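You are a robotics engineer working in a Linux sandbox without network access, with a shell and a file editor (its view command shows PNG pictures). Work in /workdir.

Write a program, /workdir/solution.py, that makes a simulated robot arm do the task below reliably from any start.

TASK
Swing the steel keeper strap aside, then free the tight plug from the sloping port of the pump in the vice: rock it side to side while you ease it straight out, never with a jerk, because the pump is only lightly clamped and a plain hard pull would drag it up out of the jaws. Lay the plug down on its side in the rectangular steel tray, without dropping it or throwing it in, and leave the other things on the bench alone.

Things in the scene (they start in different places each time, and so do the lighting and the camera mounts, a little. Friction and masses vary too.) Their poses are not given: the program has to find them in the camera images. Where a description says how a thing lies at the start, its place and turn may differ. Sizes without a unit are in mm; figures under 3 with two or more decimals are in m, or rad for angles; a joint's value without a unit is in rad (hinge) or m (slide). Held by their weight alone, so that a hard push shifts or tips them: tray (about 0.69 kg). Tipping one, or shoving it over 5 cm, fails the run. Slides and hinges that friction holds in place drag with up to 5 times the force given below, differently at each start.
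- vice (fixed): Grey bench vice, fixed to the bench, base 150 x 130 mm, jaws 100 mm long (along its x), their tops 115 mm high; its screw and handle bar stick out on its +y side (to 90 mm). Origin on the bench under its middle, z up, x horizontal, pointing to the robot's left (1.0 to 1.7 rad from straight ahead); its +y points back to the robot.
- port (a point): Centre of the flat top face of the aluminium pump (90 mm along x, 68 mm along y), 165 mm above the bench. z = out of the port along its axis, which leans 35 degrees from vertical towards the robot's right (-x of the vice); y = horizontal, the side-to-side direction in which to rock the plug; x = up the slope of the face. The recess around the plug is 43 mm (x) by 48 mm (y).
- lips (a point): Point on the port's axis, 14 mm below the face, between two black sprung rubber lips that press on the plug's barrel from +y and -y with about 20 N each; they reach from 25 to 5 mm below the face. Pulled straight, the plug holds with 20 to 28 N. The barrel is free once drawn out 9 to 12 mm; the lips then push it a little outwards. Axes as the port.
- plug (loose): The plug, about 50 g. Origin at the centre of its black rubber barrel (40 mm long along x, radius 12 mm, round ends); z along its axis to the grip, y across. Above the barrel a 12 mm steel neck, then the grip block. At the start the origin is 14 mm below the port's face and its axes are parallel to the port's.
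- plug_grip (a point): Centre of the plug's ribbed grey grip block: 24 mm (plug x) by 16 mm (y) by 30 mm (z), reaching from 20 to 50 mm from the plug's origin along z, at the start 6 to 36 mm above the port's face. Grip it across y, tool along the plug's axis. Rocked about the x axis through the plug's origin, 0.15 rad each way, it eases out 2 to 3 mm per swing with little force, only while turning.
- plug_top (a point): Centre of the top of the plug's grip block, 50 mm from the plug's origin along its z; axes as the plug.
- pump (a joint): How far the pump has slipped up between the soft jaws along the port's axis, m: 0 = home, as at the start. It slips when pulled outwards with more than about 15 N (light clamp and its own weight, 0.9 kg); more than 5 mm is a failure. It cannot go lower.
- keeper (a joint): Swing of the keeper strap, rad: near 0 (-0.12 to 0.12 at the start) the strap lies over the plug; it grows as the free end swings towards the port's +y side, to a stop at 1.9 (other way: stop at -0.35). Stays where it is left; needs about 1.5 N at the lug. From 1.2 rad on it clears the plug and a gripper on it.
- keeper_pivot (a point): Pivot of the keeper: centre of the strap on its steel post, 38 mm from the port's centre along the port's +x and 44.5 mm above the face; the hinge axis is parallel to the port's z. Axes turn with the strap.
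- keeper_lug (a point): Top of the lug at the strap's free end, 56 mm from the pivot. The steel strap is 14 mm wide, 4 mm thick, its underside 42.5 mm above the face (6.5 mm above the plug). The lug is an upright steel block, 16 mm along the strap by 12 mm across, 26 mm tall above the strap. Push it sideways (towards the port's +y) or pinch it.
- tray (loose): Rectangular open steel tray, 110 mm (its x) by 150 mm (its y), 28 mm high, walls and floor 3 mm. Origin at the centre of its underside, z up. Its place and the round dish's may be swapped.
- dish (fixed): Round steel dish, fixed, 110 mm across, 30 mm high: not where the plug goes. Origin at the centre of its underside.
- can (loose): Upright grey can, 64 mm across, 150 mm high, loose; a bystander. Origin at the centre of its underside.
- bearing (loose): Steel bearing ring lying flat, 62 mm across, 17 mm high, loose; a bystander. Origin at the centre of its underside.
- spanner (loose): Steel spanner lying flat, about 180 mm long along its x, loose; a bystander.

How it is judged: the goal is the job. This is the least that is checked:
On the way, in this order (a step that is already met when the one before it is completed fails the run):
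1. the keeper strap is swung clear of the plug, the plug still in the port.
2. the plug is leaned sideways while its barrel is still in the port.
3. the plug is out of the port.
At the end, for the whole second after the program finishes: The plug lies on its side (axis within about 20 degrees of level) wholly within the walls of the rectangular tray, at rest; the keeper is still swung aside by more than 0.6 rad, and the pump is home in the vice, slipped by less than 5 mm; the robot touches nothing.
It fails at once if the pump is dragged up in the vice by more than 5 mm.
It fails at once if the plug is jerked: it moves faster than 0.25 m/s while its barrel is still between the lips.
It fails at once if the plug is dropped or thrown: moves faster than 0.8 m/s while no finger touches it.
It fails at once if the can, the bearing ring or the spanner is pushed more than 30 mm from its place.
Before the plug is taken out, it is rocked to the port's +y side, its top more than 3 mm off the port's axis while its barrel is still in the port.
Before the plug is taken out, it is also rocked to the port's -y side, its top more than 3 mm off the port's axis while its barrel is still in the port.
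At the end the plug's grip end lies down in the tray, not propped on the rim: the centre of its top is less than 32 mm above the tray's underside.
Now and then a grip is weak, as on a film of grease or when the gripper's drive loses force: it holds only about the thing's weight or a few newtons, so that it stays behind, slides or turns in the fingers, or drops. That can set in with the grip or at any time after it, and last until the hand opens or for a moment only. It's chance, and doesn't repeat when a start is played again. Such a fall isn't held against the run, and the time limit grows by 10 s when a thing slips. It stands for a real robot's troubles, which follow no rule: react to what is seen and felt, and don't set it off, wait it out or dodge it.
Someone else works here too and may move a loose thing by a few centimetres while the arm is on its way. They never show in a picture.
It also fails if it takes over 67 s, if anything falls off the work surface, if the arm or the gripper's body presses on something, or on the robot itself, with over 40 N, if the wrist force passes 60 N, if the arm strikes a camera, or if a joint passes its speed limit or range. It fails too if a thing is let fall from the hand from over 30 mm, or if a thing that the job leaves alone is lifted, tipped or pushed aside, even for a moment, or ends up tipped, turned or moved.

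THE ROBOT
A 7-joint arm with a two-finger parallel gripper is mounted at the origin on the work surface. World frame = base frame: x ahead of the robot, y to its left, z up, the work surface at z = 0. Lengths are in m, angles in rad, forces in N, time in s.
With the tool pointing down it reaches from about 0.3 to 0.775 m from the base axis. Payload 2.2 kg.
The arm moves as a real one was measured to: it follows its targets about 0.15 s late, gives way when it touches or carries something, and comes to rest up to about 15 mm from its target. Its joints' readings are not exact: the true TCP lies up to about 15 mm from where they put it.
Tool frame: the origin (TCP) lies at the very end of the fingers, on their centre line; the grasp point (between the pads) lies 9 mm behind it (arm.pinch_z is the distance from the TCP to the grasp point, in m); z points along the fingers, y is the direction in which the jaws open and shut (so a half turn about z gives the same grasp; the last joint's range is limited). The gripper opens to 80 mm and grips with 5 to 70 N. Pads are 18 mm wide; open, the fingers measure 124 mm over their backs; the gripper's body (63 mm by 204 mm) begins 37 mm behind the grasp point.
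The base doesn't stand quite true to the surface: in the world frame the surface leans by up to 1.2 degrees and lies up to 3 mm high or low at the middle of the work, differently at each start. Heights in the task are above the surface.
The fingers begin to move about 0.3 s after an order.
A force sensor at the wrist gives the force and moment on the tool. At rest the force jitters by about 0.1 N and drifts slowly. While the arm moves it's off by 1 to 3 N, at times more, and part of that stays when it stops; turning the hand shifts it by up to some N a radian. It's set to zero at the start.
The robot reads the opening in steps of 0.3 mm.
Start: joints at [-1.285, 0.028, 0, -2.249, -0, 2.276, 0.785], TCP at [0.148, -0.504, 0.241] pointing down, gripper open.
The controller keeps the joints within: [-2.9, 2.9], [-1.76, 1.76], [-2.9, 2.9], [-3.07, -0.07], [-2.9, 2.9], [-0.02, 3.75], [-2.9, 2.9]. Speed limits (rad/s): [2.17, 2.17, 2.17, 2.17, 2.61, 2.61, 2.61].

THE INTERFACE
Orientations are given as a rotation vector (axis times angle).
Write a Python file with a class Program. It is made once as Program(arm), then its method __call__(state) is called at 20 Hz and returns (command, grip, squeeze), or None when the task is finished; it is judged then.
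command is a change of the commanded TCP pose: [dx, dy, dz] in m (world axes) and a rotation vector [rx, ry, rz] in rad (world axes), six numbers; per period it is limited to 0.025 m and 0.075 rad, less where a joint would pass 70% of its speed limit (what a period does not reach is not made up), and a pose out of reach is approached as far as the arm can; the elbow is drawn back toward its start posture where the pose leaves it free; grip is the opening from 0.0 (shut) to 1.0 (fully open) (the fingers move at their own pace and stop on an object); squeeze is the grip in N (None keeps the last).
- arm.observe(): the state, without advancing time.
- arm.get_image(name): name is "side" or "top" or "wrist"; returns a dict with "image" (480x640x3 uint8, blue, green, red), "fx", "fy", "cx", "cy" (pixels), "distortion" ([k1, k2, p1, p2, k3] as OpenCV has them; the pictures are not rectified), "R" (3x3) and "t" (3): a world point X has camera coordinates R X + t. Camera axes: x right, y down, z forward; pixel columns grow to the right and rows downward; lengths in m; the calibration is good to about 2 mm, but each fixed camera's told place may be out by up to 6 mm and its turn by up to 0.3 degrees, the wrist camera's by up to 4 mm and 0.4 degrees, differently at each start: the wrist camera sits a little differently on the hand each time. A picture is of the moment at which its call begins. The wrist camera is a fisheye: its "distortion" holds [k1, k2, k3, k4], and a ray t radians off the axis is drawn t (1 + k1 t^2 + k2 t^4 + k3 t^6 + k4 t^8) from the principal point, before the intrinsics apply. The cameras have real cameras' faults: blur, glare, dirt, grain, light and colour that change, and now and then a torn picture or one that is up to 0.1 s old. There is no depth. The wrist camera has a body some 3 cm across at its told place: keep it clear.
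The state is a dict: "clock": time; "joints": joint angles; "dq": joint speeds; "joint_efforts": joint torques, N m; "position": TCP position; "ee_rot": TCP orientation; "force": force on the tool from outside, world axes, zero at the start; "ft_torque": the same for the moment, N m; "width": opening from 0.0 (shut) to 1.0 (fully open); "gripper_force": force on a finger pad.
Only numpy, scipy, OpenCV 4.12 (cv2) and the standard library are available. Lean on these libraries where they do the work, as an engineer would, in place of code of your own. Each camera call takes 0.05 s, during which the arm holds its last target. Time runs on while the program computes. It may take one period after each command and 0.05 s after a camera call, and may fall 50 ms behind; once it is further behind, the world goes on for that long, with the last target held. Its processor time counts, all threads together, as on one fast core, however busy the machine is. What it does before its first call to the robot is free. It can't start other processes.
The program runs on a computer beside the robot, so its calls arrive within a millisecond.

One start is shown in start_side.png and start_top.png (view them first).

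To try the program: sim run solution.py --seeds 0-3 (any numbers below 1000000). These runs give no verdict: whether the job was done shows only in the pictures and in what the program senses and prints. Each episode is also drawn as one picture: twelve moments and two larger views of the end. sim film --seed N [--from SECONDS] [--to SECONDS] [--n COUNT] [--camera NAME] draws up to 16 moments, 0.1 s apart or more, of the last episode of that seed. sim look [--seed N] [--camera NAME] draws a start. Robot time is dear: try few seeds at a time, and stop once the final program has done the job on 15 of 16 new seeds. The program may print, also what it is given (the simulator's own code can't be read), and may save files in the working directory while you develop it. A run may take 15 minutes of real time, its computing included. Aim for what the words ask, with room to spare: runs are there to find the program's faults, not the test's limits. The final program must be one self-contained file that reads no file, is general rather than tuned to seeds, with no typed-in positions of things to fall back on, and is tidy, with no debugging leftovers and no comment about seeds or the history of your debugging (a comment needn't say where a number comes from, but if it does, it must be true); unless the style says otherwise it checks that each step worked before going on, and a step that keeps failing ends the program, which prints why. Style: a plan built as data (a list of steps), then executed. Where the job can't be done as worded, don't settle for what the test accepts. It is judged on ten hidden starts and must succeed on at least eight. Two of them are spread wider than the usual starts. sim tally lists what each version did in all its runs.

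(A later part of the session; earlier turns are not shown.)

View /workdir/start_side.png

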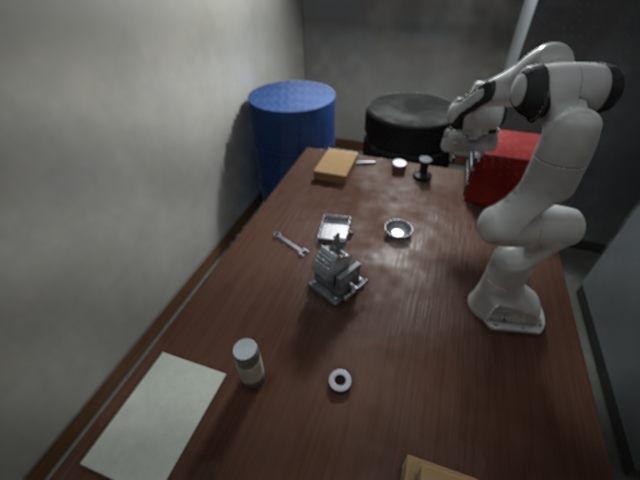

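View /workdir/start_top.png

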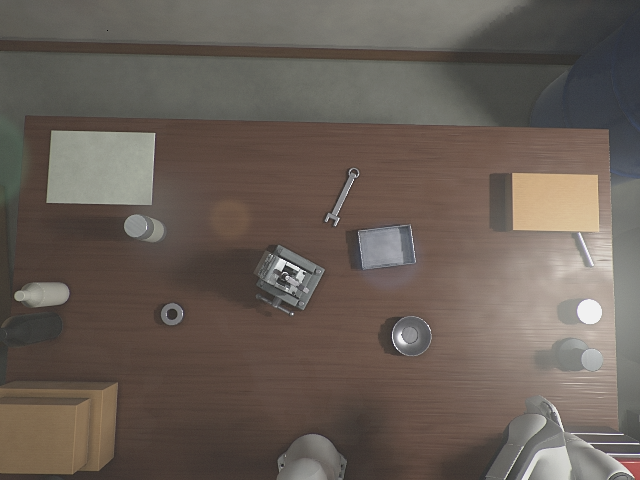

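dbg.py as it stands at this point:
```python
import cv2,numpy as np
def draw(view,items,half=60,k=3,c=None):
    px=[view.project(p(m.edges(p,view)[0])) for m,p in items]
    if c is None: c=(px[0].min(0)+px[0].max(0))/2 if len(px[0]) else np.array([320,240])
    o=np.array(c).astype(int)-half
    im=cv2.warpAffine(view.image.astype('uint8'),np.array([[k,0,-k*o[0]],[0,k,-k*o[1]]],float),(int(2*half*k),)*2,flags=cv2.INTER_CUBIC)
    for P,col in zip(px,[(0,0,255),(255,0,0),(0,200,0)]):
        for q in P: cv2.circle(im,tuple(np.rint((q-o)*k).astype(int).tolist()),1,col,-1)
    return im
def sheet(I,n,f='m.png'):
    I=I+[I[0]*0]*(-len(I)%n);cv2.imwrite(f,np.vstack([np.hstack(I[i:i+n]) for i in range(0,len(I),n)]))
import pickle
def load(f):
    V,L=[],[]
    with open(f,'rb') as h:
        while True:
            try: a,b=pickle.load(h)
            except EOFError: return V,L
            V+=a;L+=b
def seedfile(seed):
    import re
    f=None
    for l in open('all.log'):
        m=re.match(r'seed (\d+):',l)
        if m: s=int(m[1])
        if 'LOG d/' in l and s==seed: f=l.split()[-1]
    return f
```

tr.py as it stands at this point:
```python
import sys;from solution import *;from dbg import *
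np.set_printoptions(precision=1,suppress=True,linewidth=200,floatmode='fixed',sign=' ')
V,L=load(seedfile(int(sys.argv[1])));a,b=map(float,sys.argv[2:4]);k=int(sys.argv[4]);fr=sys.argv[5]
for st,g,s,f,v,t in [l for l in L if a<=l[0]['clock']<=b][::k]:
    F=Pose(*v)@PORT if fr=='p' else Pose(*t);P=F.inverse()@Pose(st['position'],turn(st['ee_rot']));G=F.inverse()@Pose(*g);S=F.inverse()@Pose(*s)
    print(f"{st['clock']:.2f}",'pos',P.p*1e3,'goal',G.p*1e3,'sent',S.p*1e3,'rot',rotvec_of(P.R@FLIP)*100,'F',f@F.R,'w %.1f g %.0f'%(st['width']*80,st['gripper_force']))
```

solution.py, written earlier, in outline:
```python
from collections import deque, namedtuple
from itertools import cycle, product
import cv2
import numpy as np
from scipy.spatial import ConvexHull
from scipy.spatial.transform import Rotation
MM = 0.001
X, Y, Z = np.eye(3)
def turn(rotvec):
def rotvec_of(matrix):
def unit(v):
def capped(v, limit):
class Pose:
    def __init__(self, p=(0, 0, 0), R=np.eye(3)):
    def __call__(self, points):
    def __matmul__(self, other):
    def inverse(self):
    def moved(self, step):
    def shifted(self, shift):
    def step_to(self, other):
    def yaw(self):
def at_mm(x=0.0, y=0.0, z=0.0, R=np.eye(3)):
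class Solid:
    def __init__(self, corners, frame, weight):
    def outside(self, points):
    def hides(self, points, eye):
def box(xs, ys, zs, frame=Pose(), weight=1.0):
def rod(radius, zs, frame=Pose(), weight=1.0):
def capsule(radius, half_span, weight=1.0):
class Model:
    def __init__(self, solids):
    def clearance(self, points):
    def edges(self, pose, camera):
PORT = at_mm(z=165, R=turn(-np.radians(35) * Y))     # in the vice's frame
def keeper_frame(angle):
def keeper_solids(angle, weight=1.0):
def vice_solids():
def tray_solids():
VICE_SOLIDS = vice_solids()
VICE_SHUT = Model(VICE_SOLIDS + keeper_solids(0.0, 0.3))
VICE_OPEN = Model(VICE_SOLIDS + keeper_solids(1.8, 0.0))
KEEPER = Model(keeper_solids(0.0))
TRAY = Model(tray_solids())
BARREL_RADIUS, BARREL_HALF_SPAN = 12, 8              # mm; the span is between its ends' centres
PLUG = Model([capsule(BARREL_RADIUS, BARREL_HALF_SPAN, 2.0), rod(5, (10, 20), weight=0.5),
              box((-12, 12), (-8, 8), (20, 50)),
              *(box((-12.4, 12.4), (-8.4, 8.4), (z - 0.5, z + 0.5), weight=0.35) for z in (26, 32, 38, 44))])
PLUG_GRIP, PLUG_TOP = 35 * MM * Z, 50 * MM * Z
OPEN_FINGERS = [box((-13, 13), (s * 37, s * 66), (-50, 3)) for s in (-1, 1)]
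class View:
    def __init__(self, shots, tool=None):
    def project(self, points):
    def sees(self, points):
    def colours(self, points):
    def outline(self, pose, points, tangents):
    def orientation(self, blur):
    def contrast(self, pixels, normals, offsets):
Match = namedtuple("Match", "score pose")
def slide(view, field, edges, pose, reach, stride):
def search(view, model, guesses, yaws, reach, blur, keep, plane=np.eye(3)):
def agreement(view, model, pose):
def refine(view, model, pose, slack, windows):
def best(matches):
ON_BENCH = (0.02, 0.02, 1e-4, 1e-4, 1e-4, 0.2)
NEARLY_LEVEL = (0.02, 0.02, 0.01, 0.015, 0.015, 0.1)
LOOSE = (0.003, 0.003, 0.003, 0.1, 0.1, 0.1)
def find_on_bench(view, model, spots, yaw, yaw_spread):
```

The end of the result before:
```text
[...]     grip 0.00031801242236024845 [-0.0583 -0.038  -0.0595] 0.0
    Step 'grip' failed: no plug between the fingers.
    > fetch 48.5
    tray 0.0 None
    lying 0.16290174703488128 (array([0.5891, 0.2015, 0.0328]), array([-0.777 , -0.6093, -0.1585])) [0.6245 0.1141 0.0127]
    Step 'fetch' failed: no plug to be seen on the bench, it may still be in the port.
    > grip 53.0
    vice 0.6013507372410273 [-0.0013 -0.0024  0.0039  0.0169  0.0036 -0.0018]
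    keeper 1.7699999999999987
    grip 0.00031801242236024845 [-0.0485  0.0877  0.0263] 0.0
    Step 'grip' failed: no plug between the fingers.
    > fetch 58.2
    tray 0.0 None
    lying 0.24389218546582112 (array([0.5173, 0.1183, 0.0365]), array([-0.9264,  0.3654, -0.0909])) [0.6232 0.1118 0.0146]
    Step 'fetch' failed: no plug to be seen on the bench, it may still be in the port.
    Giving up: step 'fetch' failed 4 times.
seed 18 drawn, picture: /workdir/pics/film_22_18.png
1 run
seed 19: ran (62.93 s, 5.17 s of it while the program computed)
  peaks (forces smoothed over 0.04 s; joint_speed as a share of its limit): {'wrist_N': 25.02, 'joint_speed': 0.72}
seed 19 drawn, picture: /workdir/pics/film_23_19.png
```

```bash
cd /workdir; grep -A75 '^seed 19:' all.log | cut -c1-170; python3 - <<'E'
from dbg import *
I=[]
for seed,ix in ((15,(4,6,7)),(18,(4,5,6)),(19,(4,5,6))):
    V,L=load(seedfile(seed) or sorted(__import__('glob').glob('d/r*'),key=__import__('os').path.getmtime)[-1])
    print(seed,[(round(l[0]['clock'],1),l[0]['force'].round(0).tolist()) for l in L if np.linalg.norm(l[0]['force'])>10][:12])
    for k in ix:
        t,s,_,_=V[k];i=s['image'].copy();cv2.putText(i,'%d %.1f'%(seed,t),(5,470),0,.8,(0,0,255),2);I.append(i)
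sheet(I,3)
E
python3 tr.py 14 45 47.4 3 t
```

View /workdir/m.png

```text
seed 19: ran (62.93 s, 5.17 s of it while the program computed)
  peaks (forces smoothed over 0.04 s; joint_speed as a share of its limit): {'wrist_N': 25.02, 'joint_speed': 0.72}
  printed:
    LOG d/r219022252417673.pkl
    > survey 0.0
    top 0.8845388304017752 [ 0.5445  0.2292 -0.    ] 1.0533836786903983 0.9467975931347156 [ 0.5263 -0.0424  0.    ] -0.013857770916122222
    > measure 0.1
    vice 0.8453557564736515 [-0.0022 -0.0078  0.0057  0.0066 -0.0015 -0.0199]
    keeper 0.009999999999999842
    > swing 5.5
    vice 0.8077264021024932 [ 0.0001  0.0006 -0.0014  0.0038 -0.0075 -0.0058]
    keeper 1.8099999999999987
    > grip 13.0
    vice 0.7544444219641322 [-0.0003  0.0001  0.0008 -0.     -0.0034  0.0017]
    keeper -0.31
    grip 0.015582608695652176 [ 0.0017 -1.3702 -2.4437] 39.99544680118561
    > rock 18.4
    rocked 7.2 0.01842251066550655 peak 12.176209579860394 [-0.0019  0.0002] 0.015582608695652176
    Step 'rock' failed: the plug is still stuck in the port.
    > grip 25.6
    vice 0.7466048144670163 [-0.      0.0001 -0.0002 -0.0021  0.0005 -0.0039]
    keeper 1.8099999999999987
    grip 0.00031801242236024845 [-0.1001 -0.0089  0.0493] 0.0
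    Step 'grip' failed: no plug between the fingers.
    > fetch 30.8
    tray 0.7057195934283667 [-0.0054 -0.0067  0.0124  0.0001 -0.0001 -0.0043]
    lying 0.22465276379504096 (array([0.7506, 0.3896, 0.0148]), array([-0.8253, -0.545 , -0.1478])) [0.5451 0.2271 0.0024]
    Step 'fetch' failed: no plug to be seen on the bench, it may still be in the port.
    > grip 33.6
    vice 0.7184608222410629 [-0.0011 -0.0022  0.0031  0.0166 -0.0018  0.0125]
    keeper -0.27
    grip 0.00031801242236024845 [-0.0508 -0.0012  0.1645] 0.0
    Step 'grip' failed: no plug between the fingers.
    > fetch 39.4
    tray 0.6220109927341029 [-0.0035 -0.0044 -0.0097  0.0005 -0.0004 -0.0664]
    lying 0.5887486117985039 (array([0.3713, 0.0334, 0.021 ]), array([-0.501 , -0.8505, -0.1601])) [0.5439 0.2251 0.0102]
    lying 0.6097925299489039 (array([0.3757, 0.0348, 0.0192]), array([-0.5118, -0.8442, -0.1596]))
    picked 0.015900621118012423 0 [ 0.001   0.0024 -0.0065 -0.015   0.0052  0.0267] [ 0.0344 -0.3839  0.2415]
    > carry 52.2
    tray 0.7114731781542044 [ 0.0079 -0.0031 -0.0001  0.0008 -0.0037  0.0288]
    > lay 54.4
    tray 0.6177538676718357 [-0.0003  0.0008 -0.0001 -0.0023  0.0063  0.0012]
    in hand 0.4077415602297492 [ 0.0004 -0.0019 -0.0019  0.0294  0.0247 -0.013 ] [0.0042 0.0012 0.0306] -0.20502164319541963
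    touch 0.015 [-0.0017 -0.0104  0.0154] 0.0
    > check 59.4
    tray 0.6760989921670357 [ 0.0076 -0.0016  0.0003 -0.0043 -0.0061  0.0213]
    final 0.8022245846092667 [-0.0029  0.0179  0.0228] [-0.0044 -0.0314  0.0148] [-0.9873  0.0118 -0.1587]
    Done: the plug lies in the tray.
seed 19 drawn, picture: /workdir/pics/film_23_19.png
1 run
15 [(11.1, [2.0, -7.0, -6.0]), (11.1, [3.0, -8.0, -6.0]), (11.2, [3.0, -8.0, -6.0]), (11.2, [3.0, -8.0, -6.0]), (11.3, [3.0, -8.0, -7.0]), (11.3, [3.0, -8.0, -7.0]), (11.4, [3.0, -8.0, -7.0]), (11.4, [3.0, -8.0, -7.0]), (11.5, [3.0, -8.0, -7.0]), (11.5, [3.0, -8.0, -7.0]), (11.6, [3.0, -8.0, -7.0]), (11.6, [3.0, -8.0, -7.0])]
18 [(10.4, [4.0, -7.0, -6.0]), (10.5, [4.0, -7.0, -6.0]), (10.6, [4.0, -7.0, -6.0]), (10.6, [4.0, -7.0, -6.0]), (10.8, [4.0, -7.0, -6.0]), (39.5, [6.0, -24.0, -22.0]), (39.5, [5.0, -9.0, -27.0]), (39.6, [-0.0, -5.0, -15.0]), (49.0, [13.0, -9.0, -53.0]), (49.1, [-0.0, -3.0, -10.0]), (58.8, [1.0, -7.0, -19.0])]
19 [(20.1, [9.0, 4.0, -7.0]), (20.1, [11.0, 5.0, -9.0]), (20.2, [10.0, 3.0, -6.0]), (20.7, [-12.0, -3.0, 8.0]), (20.7, [-12.0, -3.0, 7.0]), (20.8, [-10.0, -2.0, 6.0]), (22.5, [8.0, 3.0, -7.0]), (22.5, [11.0, 5.0, -9.0]), (22.6, [10.0, 4.0, -8.0]), (22.6, [9.0, 3.0, -6.0]), (23.1, [-10.0, -3.0, 7.0]), (23.1, [-11.0, -2.0, 7.0])]
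45.04 pos [-0.7 -7.2 26.9] goal [  0.0 -11.2  16.6] sent [  2.4 -12.8  20.3] rot [ 38.9 -39.2 150.0] F [-0.8  0.0  2.8] w 15.9 g 6
45.19 pos [-0.6 -9.2 24.4] goal [  0.0 -13.0  14.1] sent [  2.4 -14.6  17.7] rot [ 38.9 -39.1 149.8] F [-0.5  0.1  2.6] w 15.9 g 6
45.34 pos [ -0.6 -11.0  21.8] goal [  0.0 -14.6  11.4] sent [  2.4 -16.2  15.0] rot [ 38.9 -39.0 149.7] F [-0.6 -0.1  2.6] w 15.9 g 6
45.49 pos [ -0.6 -12.6  19.1] goal [  0.0 -16.0   8.6] sent [  2.4 -17.6  12.3] rot [ 39.0 -38.9 149.5] F [-0.9 -0.3  2.5] w 15.9 g 6
45.64 pos [ -0.6 -14.1  16.4] goal [  0.0 -17.2   5.9] sent [  2.4 -18.9   9.6] rot [ 39.0 -38.9 149.3] F [-0.7 -0.2  2.5] w 15.9 g 6
45.79 pos [ -0.7 -15.3  13.7] goal [  0.0 -18.3   3.1] sent [  2.4 -19.9   6.7] rot [ 39.1 -38.8 149.2] F [-0.5 -0.0  2.7] w 15.9 g 6
45.94 pos [ -0.7 -16.4  10.9] goal [  0.0 -18.6   2.2] sent [  2.4 -20.2   5.8] rot [ 39.2 -38.8 149.2] F [-0.4 -0.0  2.6] w 15.9 g 6
46.09 pos [ -0.4 -17.0   9.6] goal [  0.0 -18.6   2.2] sent [  2.4 -20.2   5.8] rot [ 39.2 -38.8 149.2] F [-1.9  1.7  4.6] w 15.9 g 7
46.46 pos [ -0.4 -17.0   9.6] goal [  0.0 -18.6   2.2] sent [  2.4 -20.2   5.8] rot [ 39.2 -38.8 149.2] F [-1.9  1.6  4.5] w 15.9 g 8
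46.61 pos [ -0.4 -17.0   9.6] goal [  0.0 -18.6   2.2] sent [  2.4 -20.2   5.8] rot [ 39.2 -38.8 149.2] F [-1.9  1.7  4.5] w 15.9 g 8
46.76 pos [ -0.4 -17.2   9.6] goal [  0.0 -18.6   2.2] sent [  2.4 -20.2   5.8] rot [ 39.1 -38.7 149.3] F [-1.6 -0.2  3.6] w 26.7 g 1
46.91 pos [ -0.5 -17.4   9.5] goal [  0.0 -18.6   6.1] sent [  2.4 -20.2   9.7] rot [ 39.0 -38.6 149.4] F [-2.5  0.1  4.1] w 35.3 g 2
47.06 pos [ -0.1 -17.7   9.9] goal [  0.0 -18.6  21.6] sent [  2.4 -20.2  25.3] rot [ 38.9 -38.7 149.4] F [-2.0  0.4  2.6] w 35.9 g 1
47.21 pos [  4.0 -19.9  14.7] goal [ -0.0 -18.6  38.9] sent [  2.4 -20.3  42.6] rot [ 37.8 -39.2 149.5] F [-0.3 -0.5 -0.4] w 35.9 g 0
47.36 pos [  9.1 -21.6  30.1] goal [ -0.0 -18.6  47.2] sent [  2.4 -20.3  50.8] rot [ 36.5 -39.9 150.3] F [-0.7 -0.6  0.6] w 35.9 g 0
```

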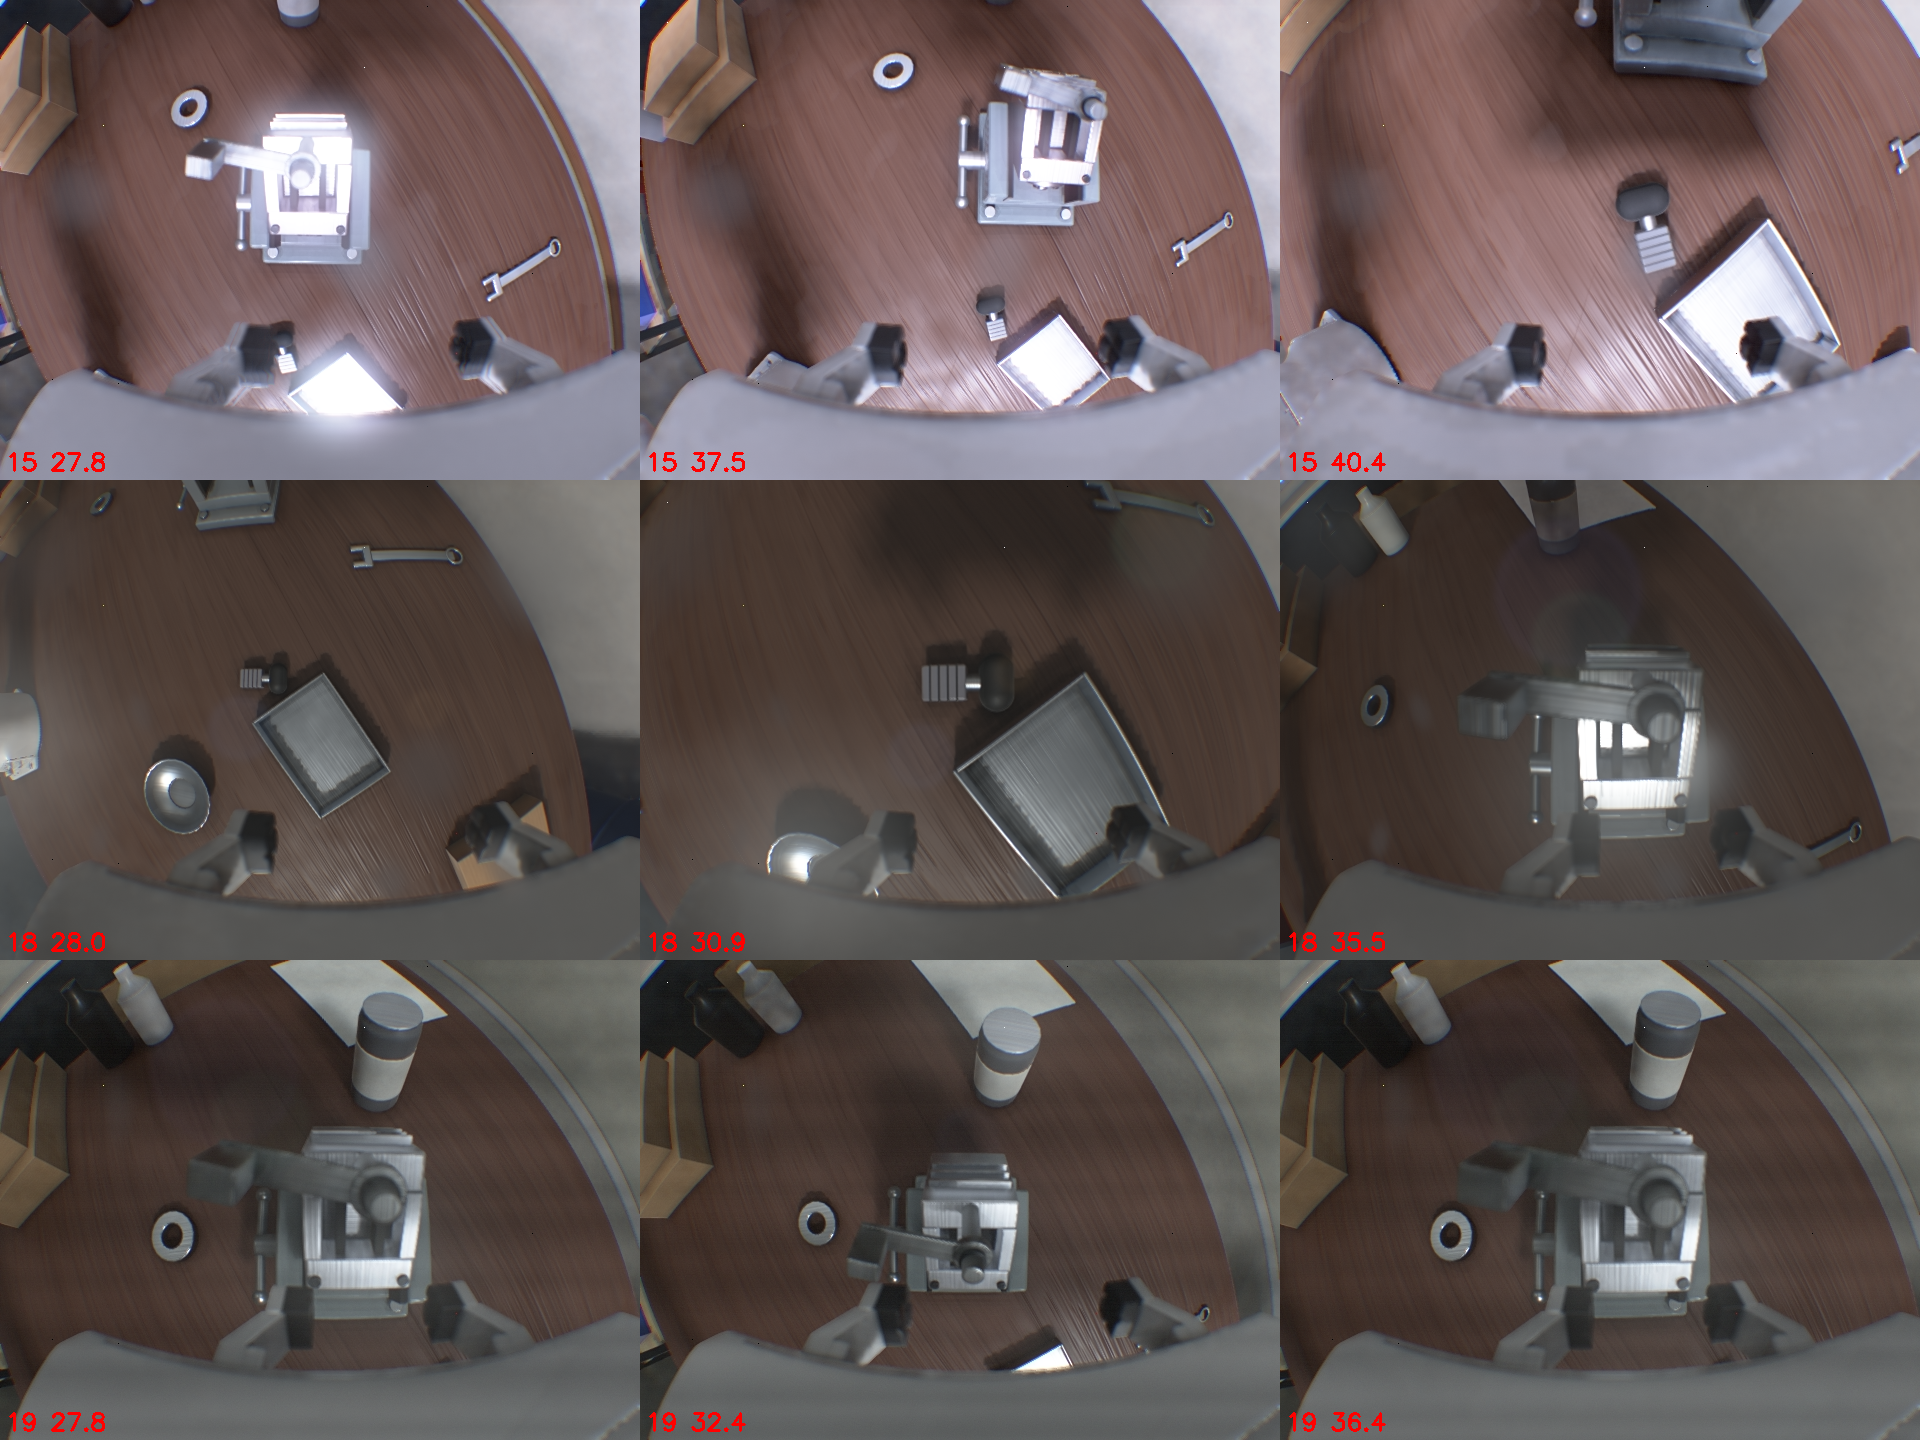

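```bash
cd /workdir; sed -i 's/^LOG/ LOG/' all.log; python3 tr.py 19 17.0 26.4 3 p; python3 - <<'E'
from dbg import *
np.set_printoptions(precision=2,suppress=True,linewidth=200)
for seed in (1,3,4,5,9,11,12,13,15,16,18,19):
    V,L=load(seedfile(seed));q=np.array([l[0]['joints'] for l in L if 8<l[0]['clock']<24]);print(seed,q.min(0),q.max(0))
for l in [l for l in L if 18<l[0]['clock']<22][::3]: print(round(l[0]['clock'],2),l[0]['joints'],l[0]['ft_torque'])
E
```

```text
17.01 pos [ 0.8 -1.4 12.4] goal [ 0.0 -0.0 14.2] sent [ 1.8 -2.7 15.2] rot [-0.1 -0.1 -0.0] F [ 0.0  0.1  0.0] w 46.1 g 0
17.16 pos [ 0.8 -1.5 12.4] goal [ 0.0 -0.0 14.2] sent [ 1.4 -2.1 15.9] rot [-0.1 -0.1 -0.0] F [ 0.0  0.0  0.2] w 46.1 g 0
17.31 pos [ 0.9 -1.5 12.4] goal [ 0.0 -0.0 14.2] sent [ 1.1 -1.5 16.7] rot [-0.1 -0.2 -0.1] F [ 0.0 -0.0  0.1] w 46.1 g 0
17.46 pos [ 0.9 -1.5 12.4] goal [ 0.0 -0.0 14.2] sent [ 0.7 -0.9 17.4] rot [-0.1 -0.2 -0.1] F [-0.0  0.1  0.1] w 46.1 g 0
17.61 pos [ 1.0 -1.5 12.4] goal [ 0.0 -0.0 14.2] sent [ 0.6 -0.7 17.7] rot [-0.1 -0.2 -0.1] F [ 0.0  0.0 -0.0] w 46.1 g 0
17.76 pos [ 1.0 -1.5 12.4] goal [ 0.0 -0.0 14.2] sent [ 0.6 -0.7 17.7] rot [-0.1 -0.2 -0.1] F [-0.0 -0.1 -0.0] w 46.1 g 0
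17.91 pos [ 1.1 -1.5 12.4] goal [ 0.0 -0.0 14.2] sent [ 0.6 -0.7 17.7] rot [-0.1 -0.3 -0.2] F [ 0.0 -0.0  0.0] w 43.9 g 0
18.06 pos [ 1.1 -1.5 12.5] goal [ 0.0 -0.0 14.2] sent [ 0.6 -0.7 17.7] rot [-0.1 -0.3 -0.2] F [-0.1 -0.0 -0.0] w 30.5 g 0
18.21 pos [ 1.1 -1.6 12.5] goal [ 0.0 -0.0 14.2] sent [ 0.6 -0.7 17.7] rot [-0.1 -0.3 -0.2] F [ 0.2 -0.7 -0.7] w 15.6 g 26
18.36 pos [ 1.2 -1.6 12.5] goal [ 0.0 -0.1 10.8] sent [ 0.6 -0.7 14.3] rot [-0.2 -0.3 -0.2] F [ 0.0 -1.4 -2.4] w 15.6 g 40
18.51 pos [ 1.2 -1.6 12.5] goal [-0.0 -2.3 11.5] sent [ 0.5 -3.0 15.0] rot [-0.2 -0.3 -0.2] F [-0.4 -1.5 -2.1] w 15.6 g 40
18.66 pos [ 1.0 -1.8 12.7] goal [ 0.1 -4.3 12.2] sent [ 0.7 -4.9 15.7] rot [ 1.1 -0.2  0.9] F [ 1.2 -1.5 -4.6] w 15.6 g 40
18.81 pos [ 0.4 -3.6 13.2] goal [ 0.3 -5.5 13.1] sent [ 0.9 -6.1 16.6] rot [ 6.5 -0.5  1.8] F [ 1.2  0.3 -5.2] w 15.6 g 40
18.96 pos [-0.1 -5.0 13.8] goal [ 0.5 -5.8 14.2] sent [ 1.0 -6.4 17.7] rot [11.8 -0.8  1.9] F [ 1.2  0.7 -5.8] w 15.6 g 40
19.11 pos [-0.3 -5.5 14.0] goal [ 0.6 -5.3 15.6] sent [ 1.2 -6.0 19.1] rot [14.4 -0.8  2.0] F [ 0.8  0.2 -5.3] w 15.6 g 40
19.26 pos [-0.3 -5.6 14.0] goal [ 0.7 -4.1 16.7] sent [ 1.3 -4.7 20.2] rot [14.7 -0.8  2.0] F [ 0.6  0.5 -5.1] w 15.6 g 40
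19.41 pos [-0.2 -5.7 13.9] goal [ 0.7 -2.3 17.9] sent [ 1.3 -2.9 21.4] rot [14.4 -0.7  2.0] F [-0.5  0.9 -1.8] w 15.6 g 40
19.56 pos [ 0.1 -4.9 13.9] goal [ 0.6 -0.1 19.1] sent [ 1.1 -0.7 22.6] rot [11.0 -0.4  1.5] F [-1.0  0.4 -1.0] w 15.6 g 40
19.71 pos [ 0.6 -3.1 14.2] goal [  0.4   1.9  19.5] sent [  1.0   1.2  22.9] rot [ 4.3 -0.2  0.2] F [-1.3 -1.5 -2.4] w 15.6 g 40
19.86 pos [ 1.1 -0.9 15.0] goal [  0.2   3.3  19.2] sent [  0.8   2.6  22.7] rot [-3.5 -0.4 -0.2] F [-1.1 -2.2 -1.9] w 15.6 g 40
20.01 pos [  1.6   1.1  15.8] goal [  0.2   4.0  18.0] sent [  0.8   3.4  21.5] rot [-10.4  -0.7  -0.2] F [-0.1 -3.5 -5.6] w 15.6 g 40
20.16 pos [  1.7   3.1  16.3] goal [  0.5   3.5  13.5] sent [  1.1   2.8  17.0] rot [-15.3  -1.0  -0.1] F [  2.8  -7.1 -11.5] w 15.6 g 40
20.31 pos [  1.9   2.7  16.3] goal [  0.9   2.3  11.6] sent [  1.4   1.6  15.1] rot [-18.0  -1.4  -0.0] F [ 1.8 -4.4 -4.1] w 15.6 g 40
20.46 pos [  1.8   2.3  16.3] goal [  1.1   0.6  11.5] sent [ 1.6 -0.0 14.9] rot [-18.4  -1.5   0.0] F [ 1.5 -2.8 -2.0] w 15.6 g 40
20.61 pos [  2.0   0.2  16.2] goal [ 1.1 -0.9 12.1] sent [ 1.7 -1.6 15.6] rot [-17.8  -0.9   1.2] F [-1.1  4.1  4.1] w 15.6 g 40
20.76 pos [ 1.9 -1.1 16.2] goal [ 0.8 -1.8 14.1] sent [ 1.4 -2.4 17.6] rot [-13.7  -0.5   1.5] F [-2.3  8.2  9.9] w 15.6 g 40
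20.91 pos [ 1.4 -1.8 15.9] goal [ 0.6 -2.9 15.8] sent [ 1.1 -3.6 19.3] rot [-7.0 -0.5  1.9] F [-0.4  5.3  4.6] w 15.6 g 40
21.06 pos [ 0.9 -2.7 16.6] goal [ 0.7 -4.2 17.0] sent [ 1.2 -4.9 20.5] rot [ 0.3 -0.6  2.0] F [ 0.6  2.1 -0.6] w 15.6 g 40
21.21 pos [ 0.4 -3.7 17.6] goal [ 0.8 -5.4 16.5] sent [ 1.4 -6.0 20.0] rot [ 6.9 -0.7  2.0] F [ 1.0  0.0 -6.3] w 15.6 g 40
21.36 pos [-0.0 -4.9 18.0] goal [ 0.9 -5.7 16.6] sent [ 1.5 -6.4 20.0] rot [11.7 -0.8  2.0] F [ 0.3  0.2 -4.3] w 15.6 g 40
21.51 pos [-0.2 -5.5 18.3] goal [ 0.9 -5.2 17.7] sent [ 1.5 -5.9 21.1] rot [14.3 -0.8  2.0] F [ 0.0  0.6 -2.2] w 15.6 g 40
21.66 pos [-0.3 -5.6 18.3] goal [ 0.9 -4.0 19.0] sent [ 1.5 -4.6 22.4] rot [14.6 -0.8  2.0] F [-0.0  0.8 -2.3] w 15.6 g 40
21.81 pos [-0.2 -5.7 18.2] goal [ 0.8 -2.1 20.7] sent [ 1.4 -2.8 24.2] rot [14.3 -0.8  2.1] F [-1.2  1.0  0.5] w 15.6 g 40
21.96 pos [ 0.1 -5.0 18.2] goal [  0.6   0.1  22.7] sent [ 1.2 -0.6 26.2] rot [10.9 -0.5  1.5] F [-1.5  0.4  1.5] w 15.6 g 40
22.11 pos [ 0.8 -3.1 18.4] goal [  0.4   2.0  23.7] sent [  1.0   1.3  27.2] rot [ 4.2 -0.2  0.2] F [-1.4 -0.9 -0.4] w 15.6 g 40
22.26 pos [ 1.2 -0.9 19.2] goal [  0.3   3.4  24.0] sent [  0.8   2.8  27.4] rot [-3.5 -0.4 -0.1] F [-0.7 -2.1 -2.3] w 15.6 g 40
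22.41 pos [  1.7   1.0  20.0] goal [  0.3   4.2  23.3] sent [  0.8   3.5  26.8] rot [-10.4  -0.6  -0.2] F [-0.1 -3.6 -5.1] w 15.6 g 40
22.56 pos [  1.8   3.2  20.7] goal [  0.5   3.7  19.5] sent [  1.1   3.0  23.0] rot [-15.3  -0.9  -0.1] F [  2.9  -6.9 -12.2] w 15.6 g 40
22.71 pos [  2.0   2.8  20.7] goal [  0.9   2.4  17.4] sent [  1.5   1.8  20.9] rot [-17.9  -1.2  -0.1] F [ 2.0 -4.6 -5.9] w 15.6 g 40
22.86 pos [  2.0   2.5  20.7] goal [  1.2   0.8  17.3] sent [  1.7   0.1  20.8] rot [-18.3  -1.3   0.0] F [ 1.7 -3.2 -3.6] w 15.6 g 40
23.01 pos [  2.1   0.5  20.7] goal [ 1.3 -0.9 18.0] sent [ 1.8 -1.6 21.5] rot [-17.7  -0.8   1.2] F [-0.6  2.9  1.8] w 15.6 g 40
23.16 pos [ 2.1 -1.1 20.7] goal [ 1.0 -2.0 20.1] sent [ 1.6 -2.6 23.6] rot [-13.7  -0.4   1.6] F [-1.7  7.4  8.5] w 15.6 g 40
23.31 pos [ 1.5 -2.1 21.4] goal [ 0.8 -3.1 21.9] sent [ 1.3 -3.7 25.4] rot [-7.1 -0.4  1.9] F [-1.1  5.7  6.1] w 15.6 g 40
23.46 pos [ 0.8 -2.7 22.7] goal [ 0.9 -4.4 22.7] sent [ 1.5 -5.0 26.2] rot [ 0.5 -0.6  2.1] F [ 1.0  1.5 -1.4] w 15.6 g 40
23.61 pos [ 0.2 -3.8 23.7] goal [ 0.9 -5.5 22.0] sent [ 1.5 -6.2 25.4] rot [ 7.0 -0.7  2.2] F [-0.2 -0.1 -5.0] w 15.6 g 40
23.76 pos [-0.2 -5.0 24.2] goal [ 1.0 -5.9 22.0] sent [ 1.5 -6.6 25.5] rot [11.9 -0.8  2.2] F [ 0.4  0.3 -2.5] w 15.6 g 40
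23.91 pos [-0.4 -5.6 24.3] goal [ 1.0 -5.5 22.5] sent [ 1.5 -6.1 26.0] rot [14.4 -0.9  2.2] F [-0.0  0.3 -2.1] w 15.6 g 40
24.06 pos [-0.4 -5.7 24.3] goal [ 0.9 -4.2 23.4] sent [ 1.5 -4.9 26.9] rot [14.7 -0.9  2.2] F [-0.3  0.7 -1.4] w 15.6 g 40
24.21 pos [-0.3 -5.8 24.2] goal [ 0.8 -2.4 24.9] sent [ 1.3 -3.1 28.4] rot [14.5 -0.9  2.3] F [-1.2  0.9  1.5] w 15.6 g 40
24.36 pos [-0.0 -5.1 24.2] goal [ 0.6 -0.1 26.7] sent [ 1.1 -0.8 30.1] rot [11.1 -0.6  1.8] F [-1.7  1.2  3.9] w 15.6 g 40
24.51 pos [ 0.5 -3.0 25.1] goal [  0.3   2.0  28.1] sent [  0.8   1.3  31.5] rot [ 4.2 -0.3  0.4] F [-1.8  0.1  2.6] w 15.6 g 40
24.66 pos [ 1.0 -0.8 26.0] goal [  0.1   3.6  28.8] sent [  0.6   2.9  32.3] rot [-3.8 -0.4 -0.0] F [-1.2 -1.2 -0.5] w 15.6 g 40
24.81 pos [  1.4   0.5  27.2] goal [-0.0  4.5 29.4] sent [  0.5   3.8  32.9] rot [-11.0  -0.6  -0.2] F [-0.4 -1.2  1.4] w 15.6 g 40
24.96 pos [  0.7   2.3  28.8] goal [  0.0   4.7  30.0] sent [  0.6   4.0  33.5] rot [-16.0  -0.7  -0.2] F [ 0.7 -1.4  0.1] w 15.6 g 40
25.11 pos [-0.4  3.8 29.9] goal [  0.2   4.1  30.3] sent [  0.7   3.5  33.8] rot [-18.5  -0.6  -0.0] F [ 1.0 -0.8  0.2] w 15.6 g 40
25.26 pos [-0.4  3.9 30.1] goal [  0.3   2.9  30.9] sent [  0.8   2.2  34.4] rot [-18.7  -0.6   0.0] F [ 0.6 -0.5 -0.1] w 15.6 g 40
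25.41 pos [-0.1  0.3 31.1] goal [  0.2   1.2  31.5] sent [  0.8   0.6  35.0] rot [-18.4  -0.0   1.6] F [-0.5  0.6 -0.4] w 15.6 g 40
25.56 pos [ 0.4 -2.8 30.7] goal [ 0.4 -2.8 30.7] sent [ 0.4 -2.8 30.7] rot [-14.0  -0.0   2.1] F [-2.3  4.1  5.2] w 15.6 g 40
25.71 pos [-1.0 -5.2 32.0] goal [ 0.4 -2.8 30.7] sent [ 0.4 -2.8 30.7] rot [-9.8 -0.2  1.8] F [ 0.4 -0.0  1.4] w 15.6 g 40
25.86 pos [ 0.1 -3.7 31.7] goal [ 0.4 -2.8 30.7] sent [ 0.4 -2.8 30.7] rot [-11.0  -0.5   1.3] F [-0.7 -0.3  0.8] w 15.6 g 40
26.01 pos [ 1.7 -1.5 30.9] goal [ 0.4 -2.8 30.7] sent [ 0.4 -2.8 30.7] rot [-11.1  -0.6   1.4] F [ 0.2  0.2 -0.1] w 26.4 g 0
26.16 pos [ 1.6 -1.6 31.0] goal [ 0.4 -2.8 30.7] sent [ 0.4 -2.8 30.7] rot [-11.2  -0.6   1.4] F [ 0.1 -0.2 -0.1] w 41.0 g 0
26.31 pos [ 1.6 -1.6 31.0] goal [ 0.3 -1.9 41.5] sent [ 0.3 -1.9 41.5] rot [-11.2  -0.6   1.3] F [ 0.1 -0.2  0.0] w 45.8 g 0
1 [-0.18  0.18  0.21 -2.08  0.51  2.   -1.18] [-0.06  0.58  0.32 -1.67  0.74  2.48 -1.04]
3 [ 0.05 -0.47 -0.23 -2.81  0.8   2.31 -1.56] [ 0.29 -0.01 -0.03 -2.54  1.39  2.68 -1.09]
4 [-0.26  0.27  0.26 -2.01  0.56  2.36 -0.74] [-0.14  0.61  0.38 -1.69  0.7   2.87 -0.64]
5 [-0.02 -0.24 -0.15 -2.6   0.92  2.34 -1.37] [ 0.2   0.14  0.1  -2.34  1.38  2.76 -0.98]
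9 [-0.45  0.28  0.22 -1.95  0.42  1.9  -1.21] [-0.33  0.66  0.32 -1.53  0.64  2.38 -1.07]
11 [-0.08 -0.35 -0.25 -2.74  0.9   2.41 -1.5 ] [ 0.17  0.05  0.03 -2.48  1.55  2.82 -0.94]
12 [-0.02  0.11  0.16 -2.24  0.75  2.59 -0.74] [ 0.27  0.42  0.41 -1.99  0.92  3.08 -0.55]
13 [-0.32 -0.01  0.06 -2.32  0.76  2.24 -1.22] [-0.15  0.35  0.28 -2.03  1.08  2.69 -1.  ]
15 [ 0.09 -0.29 -0.23 -2.67  0.95  2.46 -1.34] [ 0.36  0.09  0.07 -2.41  1.55  2.89 -0.79]
16 [ 0.3  -0.27 -0.22 -2.66  0.93  2.49 -1.3 ] [ 0.58  0.1   0.08 -2.4   1.52  2.92 -0.77]
18 [-0.2   0.03  0.05 -2.31  0.84  2.42 -1.13] [ 0.01  0.37  0.34 -2.04  1.17  2.91 -0.85]
19 [ 0.19 -0.11 -0.08 -2.5   1.02  2.56 -1.27] [ 0.41  0.22  0.19 -2.26  1.59  3.02 -0.71]
18.01 [ 0.3   0.2   0.08 -2.3   1.26  2.78 -1.01] [-0.76  0.5  -0.01]
18.16 [ 0.3   0.2   0.08 -2.3   1.26  2.78 -1.01] [-0.75  0.5  -0.01]
18.31 [ 0.3   0.2   0.09 -2.3   1.26  2.78 -1.01] [-0.85  0.28 -0.14]
18.46 [ 0.3   0.2   0.09 -2.3   1.26  2.78 -1.01] [-0.95  0.33 -0.15]
18.61 [ 0.29  0.2   0.09 -2.3   1.25  2.78 -1.01] [-0.64  0.11 -0.28]
18.76 [ 0.27  0.2   0.09 -2.29  1.21  2.72 -1.  ] [-0.66  0.21 -0.27]
18.91 [ 0.24  0.21  0.08 -2.27  1.16  2.64 -0.98] [-0.68  0.23 -0.21]
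19.06 [ 0.23  0.21  0.08 -2.26  1.13  2.59 -0.97] [-0.79  0.18 -0.24]
19.21 [ 0.22  0.22  0.08 -2.26  1.12  2.58 -0.96] [-0.9   0.19 -0.26]
19.36 [ 0.22  0.22  0.08 -2.26  1.12  2.58 -0.96] [-1.12  0.37 -0.2 ]
19.51 [ 0.22  0.21  0.09 -2.26  1.13  2.61 -0.96] [-0.9   0.78  0.19]
19.66 [ 0.23  0.2   0.12 -2.29  1.17  2.69 -0.97] [-1.04  0.6   0.07]
19.81 [ 0.24  0.19  0.14 -2.31  1.25  2.8  -1.  ] [-0.99  0.52 -0.08]
19.96 [ 0.26  0.19  0.17 -2.32  1.35  2.9  -1.07] [-0.91  0.42 -0.18]
20.11 [ 0.28  0.19  0.18 -2.32  1.47  2.97 -1.16] [-0.7  -0.57 -0.7 ]
20.26 [ 0.29  0.2   0.19 -2.31  1.56  3.01 -1.24] [-0.56 -0.03 -0.38]
20.41 [ 0.3   0.2   0.19 -2.3   1.59  3.02 -1.27] [-0.54  0.28 -0.27]
20.56 [ 0.3   0.2   0.19 -2.3   1.58  3.02 -1.27] [-0.52  1.26  0.11]
20.71 [ 0.3   0.2   0.17 -2.31  1.48  2.99 -1.19] [-0.36  2.08  0.66]
20.86 [ 0.3   0.19  0.13 -2.32  1.37  2.9  -1.1 ] [-0.7   1.72  0.48]
21.01 [ 0.28  0.19  0.11 -2.31  1.27  2.8  -1.04] [-0.49  0.83  0.14]
21.16 [ 0.26  0.19  0.09 -2.3   1.2   2.71 -1.  ] [-0.78  0.24 -0.27]
21.31 [ 0.24  0.2   0.08 -2.28  1.15  2.63 -0.97] [-0.82  0.27 -0.22]
21.46 [ 0.23  0.2   0.08 -2.27  1.12  2.59 -0.96] [-0.88  0.4  -0.1 ]
21.61 [ 0.22  0.2   0.08 -2.26  1.12  2.57 -0.96] [-0.95  0.4  -0.12]
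21.76 [ 0.22  0.2   0.08 -2.26  1.12  2.57 -0.96] [-1.15  0.51 -0.08]
21.91 [ 0.22  0.2   0.09 -2.27  1.12  2.6  -0.96] [-0.92  0.88  0.26]
```

```bash
cd /workdir; cat > kin.py <<'E'
from solution import *;from dbg import *
np.set_printoptions(precision=2,suppress=True,linewidth=200)
A=[0,0,0,.0825,-.0825,0,.088];D=[.333,0,.316,0,.384,0,.107+.112];AL=np.array([0,-1,1,1,-1,1,1])*np.pi/2
def fk(q):
    T=Pose();F=[]
    for a,d,al,t in zip(A,D,AL,q): T=T@Pose((a,0,0),turn(al*X))@Pose((0,0,d),turn(t*Z));F.append(T)
    T=T@Pose(R=turn(-np.pi/4*Z))
    return T,np.array([np.r_[np.cross(f.R[:,2],T.p-f.p),f.R[:,2]] for f in F]).T
def gear(q):
    T,J=fk(q);return np.abs(np.linalg.pinv(J)@np.r_[0,0,0,T.R[:,0]]).max()
for seed in (1,3,4,5,9,11,12,13,15,16,18,19):
    V,L=load(seedfile(seed));l=[l for l in L if 18.5<l[0]['clock']<23];g=[gear(x[0]['joints']) for x in l]
    print(seed,round(min(g),1),round(max(g),1),round(max(np.linalg.norm(x[3]) for x in l),1),l[0][4][0],round(Pose(*l[0][4]).yaw,2),l[0][0]['joints'])
q0=np.array([-1.285,.028,0,-2.249,0,2.276,.785])
def go(q,G,n):
    T,_=fk(q);s=T.step_to(G)
    for i in range(1,n+1):
        P,J=fk(q);Ji=np.linalg.pinv(J);q=q+Ji@P.step_to(T.moved(s*i/n))+(np.eye(7)-Ji@J)@(q0-q)*K
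    return q
for K in (0.,.02,.2):
    G=Pose((.542,.221,0),turn(1.03*Z))@PORT@at_mm(0,0,14,FLIP);print(K,go(go(q0,G,40),G,30))
for x,y,yaw in [(.54,.22,1.03),(.45,.22,1),(.45,.3,1),(.5,.3,1),(.55,.3,1),(.5,.15,1),(.5,.3,1.2),(.42,.15,1),(.6,.35,1)]:
  r=[]
  for K in(.02,):
   for pitch in (0,-.15,-.3,.15):
    P=Pose((x,y,0),turn(yaw*Z))@PORT;H=at_mm(0,0,14,turn(pitch*Y)@FLIP);q=go(go(q0,P@H,30),P@H,20);g=[]
    for a in (.16,0,-.08,-.16): q=go(q,P@Pose(R=turn(a*X))@H,4);g.append(gear(q))
    r.append(max(g))
  print(x,y,yaw,np.array(r))
E
python3 kin.py
```

```text
1 1.3 1.4 12.6 [0.61 0.2  0.  ] 1.65 [-0.09  0.41  0.32 -1.99  0.74  2.48 -1.18]
3 1.1 2.1 12.0 [ 0.43  0.13 -0.  ] 1.39 [ 0.22 -0.02 -0.11 -2.55  0.93  2.35 -1.3 ]
4 1.4 1.5 12.6 [0.7  0.13 0.  ] 1.05 [-0.15  0.51  0.36 -1.93  0.63  2.87 -0.67]
5 1.2 1.9 11.6 [0.51 0.13 0.  ] 1.18 [ 0.07  0.09  0.05 -2.41  1.08  2.51 -1.18]
9 1.3 1.5 6.3 [0.66 0.03 0.  ] 1.53 [-0.35  0.5   0.3  -1.83  0.58  2.28 -1.17]
11 1.2 2.4 6.2 [ 0.49  0.04 -0.  ] 1.0 [ 0.08  0.01 -0.06 -2.55  1.2   2.62 -1.25]
12 1.4 1.4 7.4 [0.6  0.29 0.01] 1.11 [ 0.1   0.41  0.32 -2.02  0.81  2.67 -0.7 ]
13 1.3 1.4 7.9 [0.6  0.06 0.01] 1.16 [-0.22  0.23  0.28 -2.24  1.08  2.69 -1.22]
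15 1.3 2.3 6.9 [0.5  0.13 0.  ] 1.02 [ 0.25  0.06 -0.04 -2.47  1.23  2.67 -1.11]
16 1.3 2.4 8.9 [0.47 0.24 0.01] 1.23 [ 0.46  0.07 -0.03 -2.46  1.2   2.69 -1.07]
18 1.4 1.6 6.8 [0.63 0.11 0.  ] 1.04 [-0.15  0.37  0.22 -2.04  0.85  2.45 -0.94]
19 1.3 2.7 14.4 [0.54 0.22 0.01] 1.03 [ 0.3   0.2   0.09 -2.3   1.26  2.78 -1.01]
0.0 [ 0.    0.21  0.39 -2.32  1.15  2.83 -0.94]
0.02 [-0.35  0.26  0.75 -2.34  1.01  2.91 -0.85]
0.2 [-0.91  0.59  1.15 -2.41 -0.42  3.05  0.23]
0.54 0.22 1.03 [1.96 3.53 2.63 2.04]
0.45 0.22 1 [4.24 3.35 2.46 1.53]
0.45 0.3 1 [6.53 4.51 2.95 7.57]
0.5 0.3 1 [1.85 4.2  3.01 4.32]
0.55 0.3 1 [2.1  4.32 3.07 2.91]
0.5 0.15 1 [2.73 2.65 2.21 1.52]
0.5 0.3 1.2 [1.95 3.54 2.63 1.95]
0.42 0.15 1 [2.79 2.43 2.07 1.67]
0.6 0.35 1 [2.47 1.51 3.34 2.  ]
```

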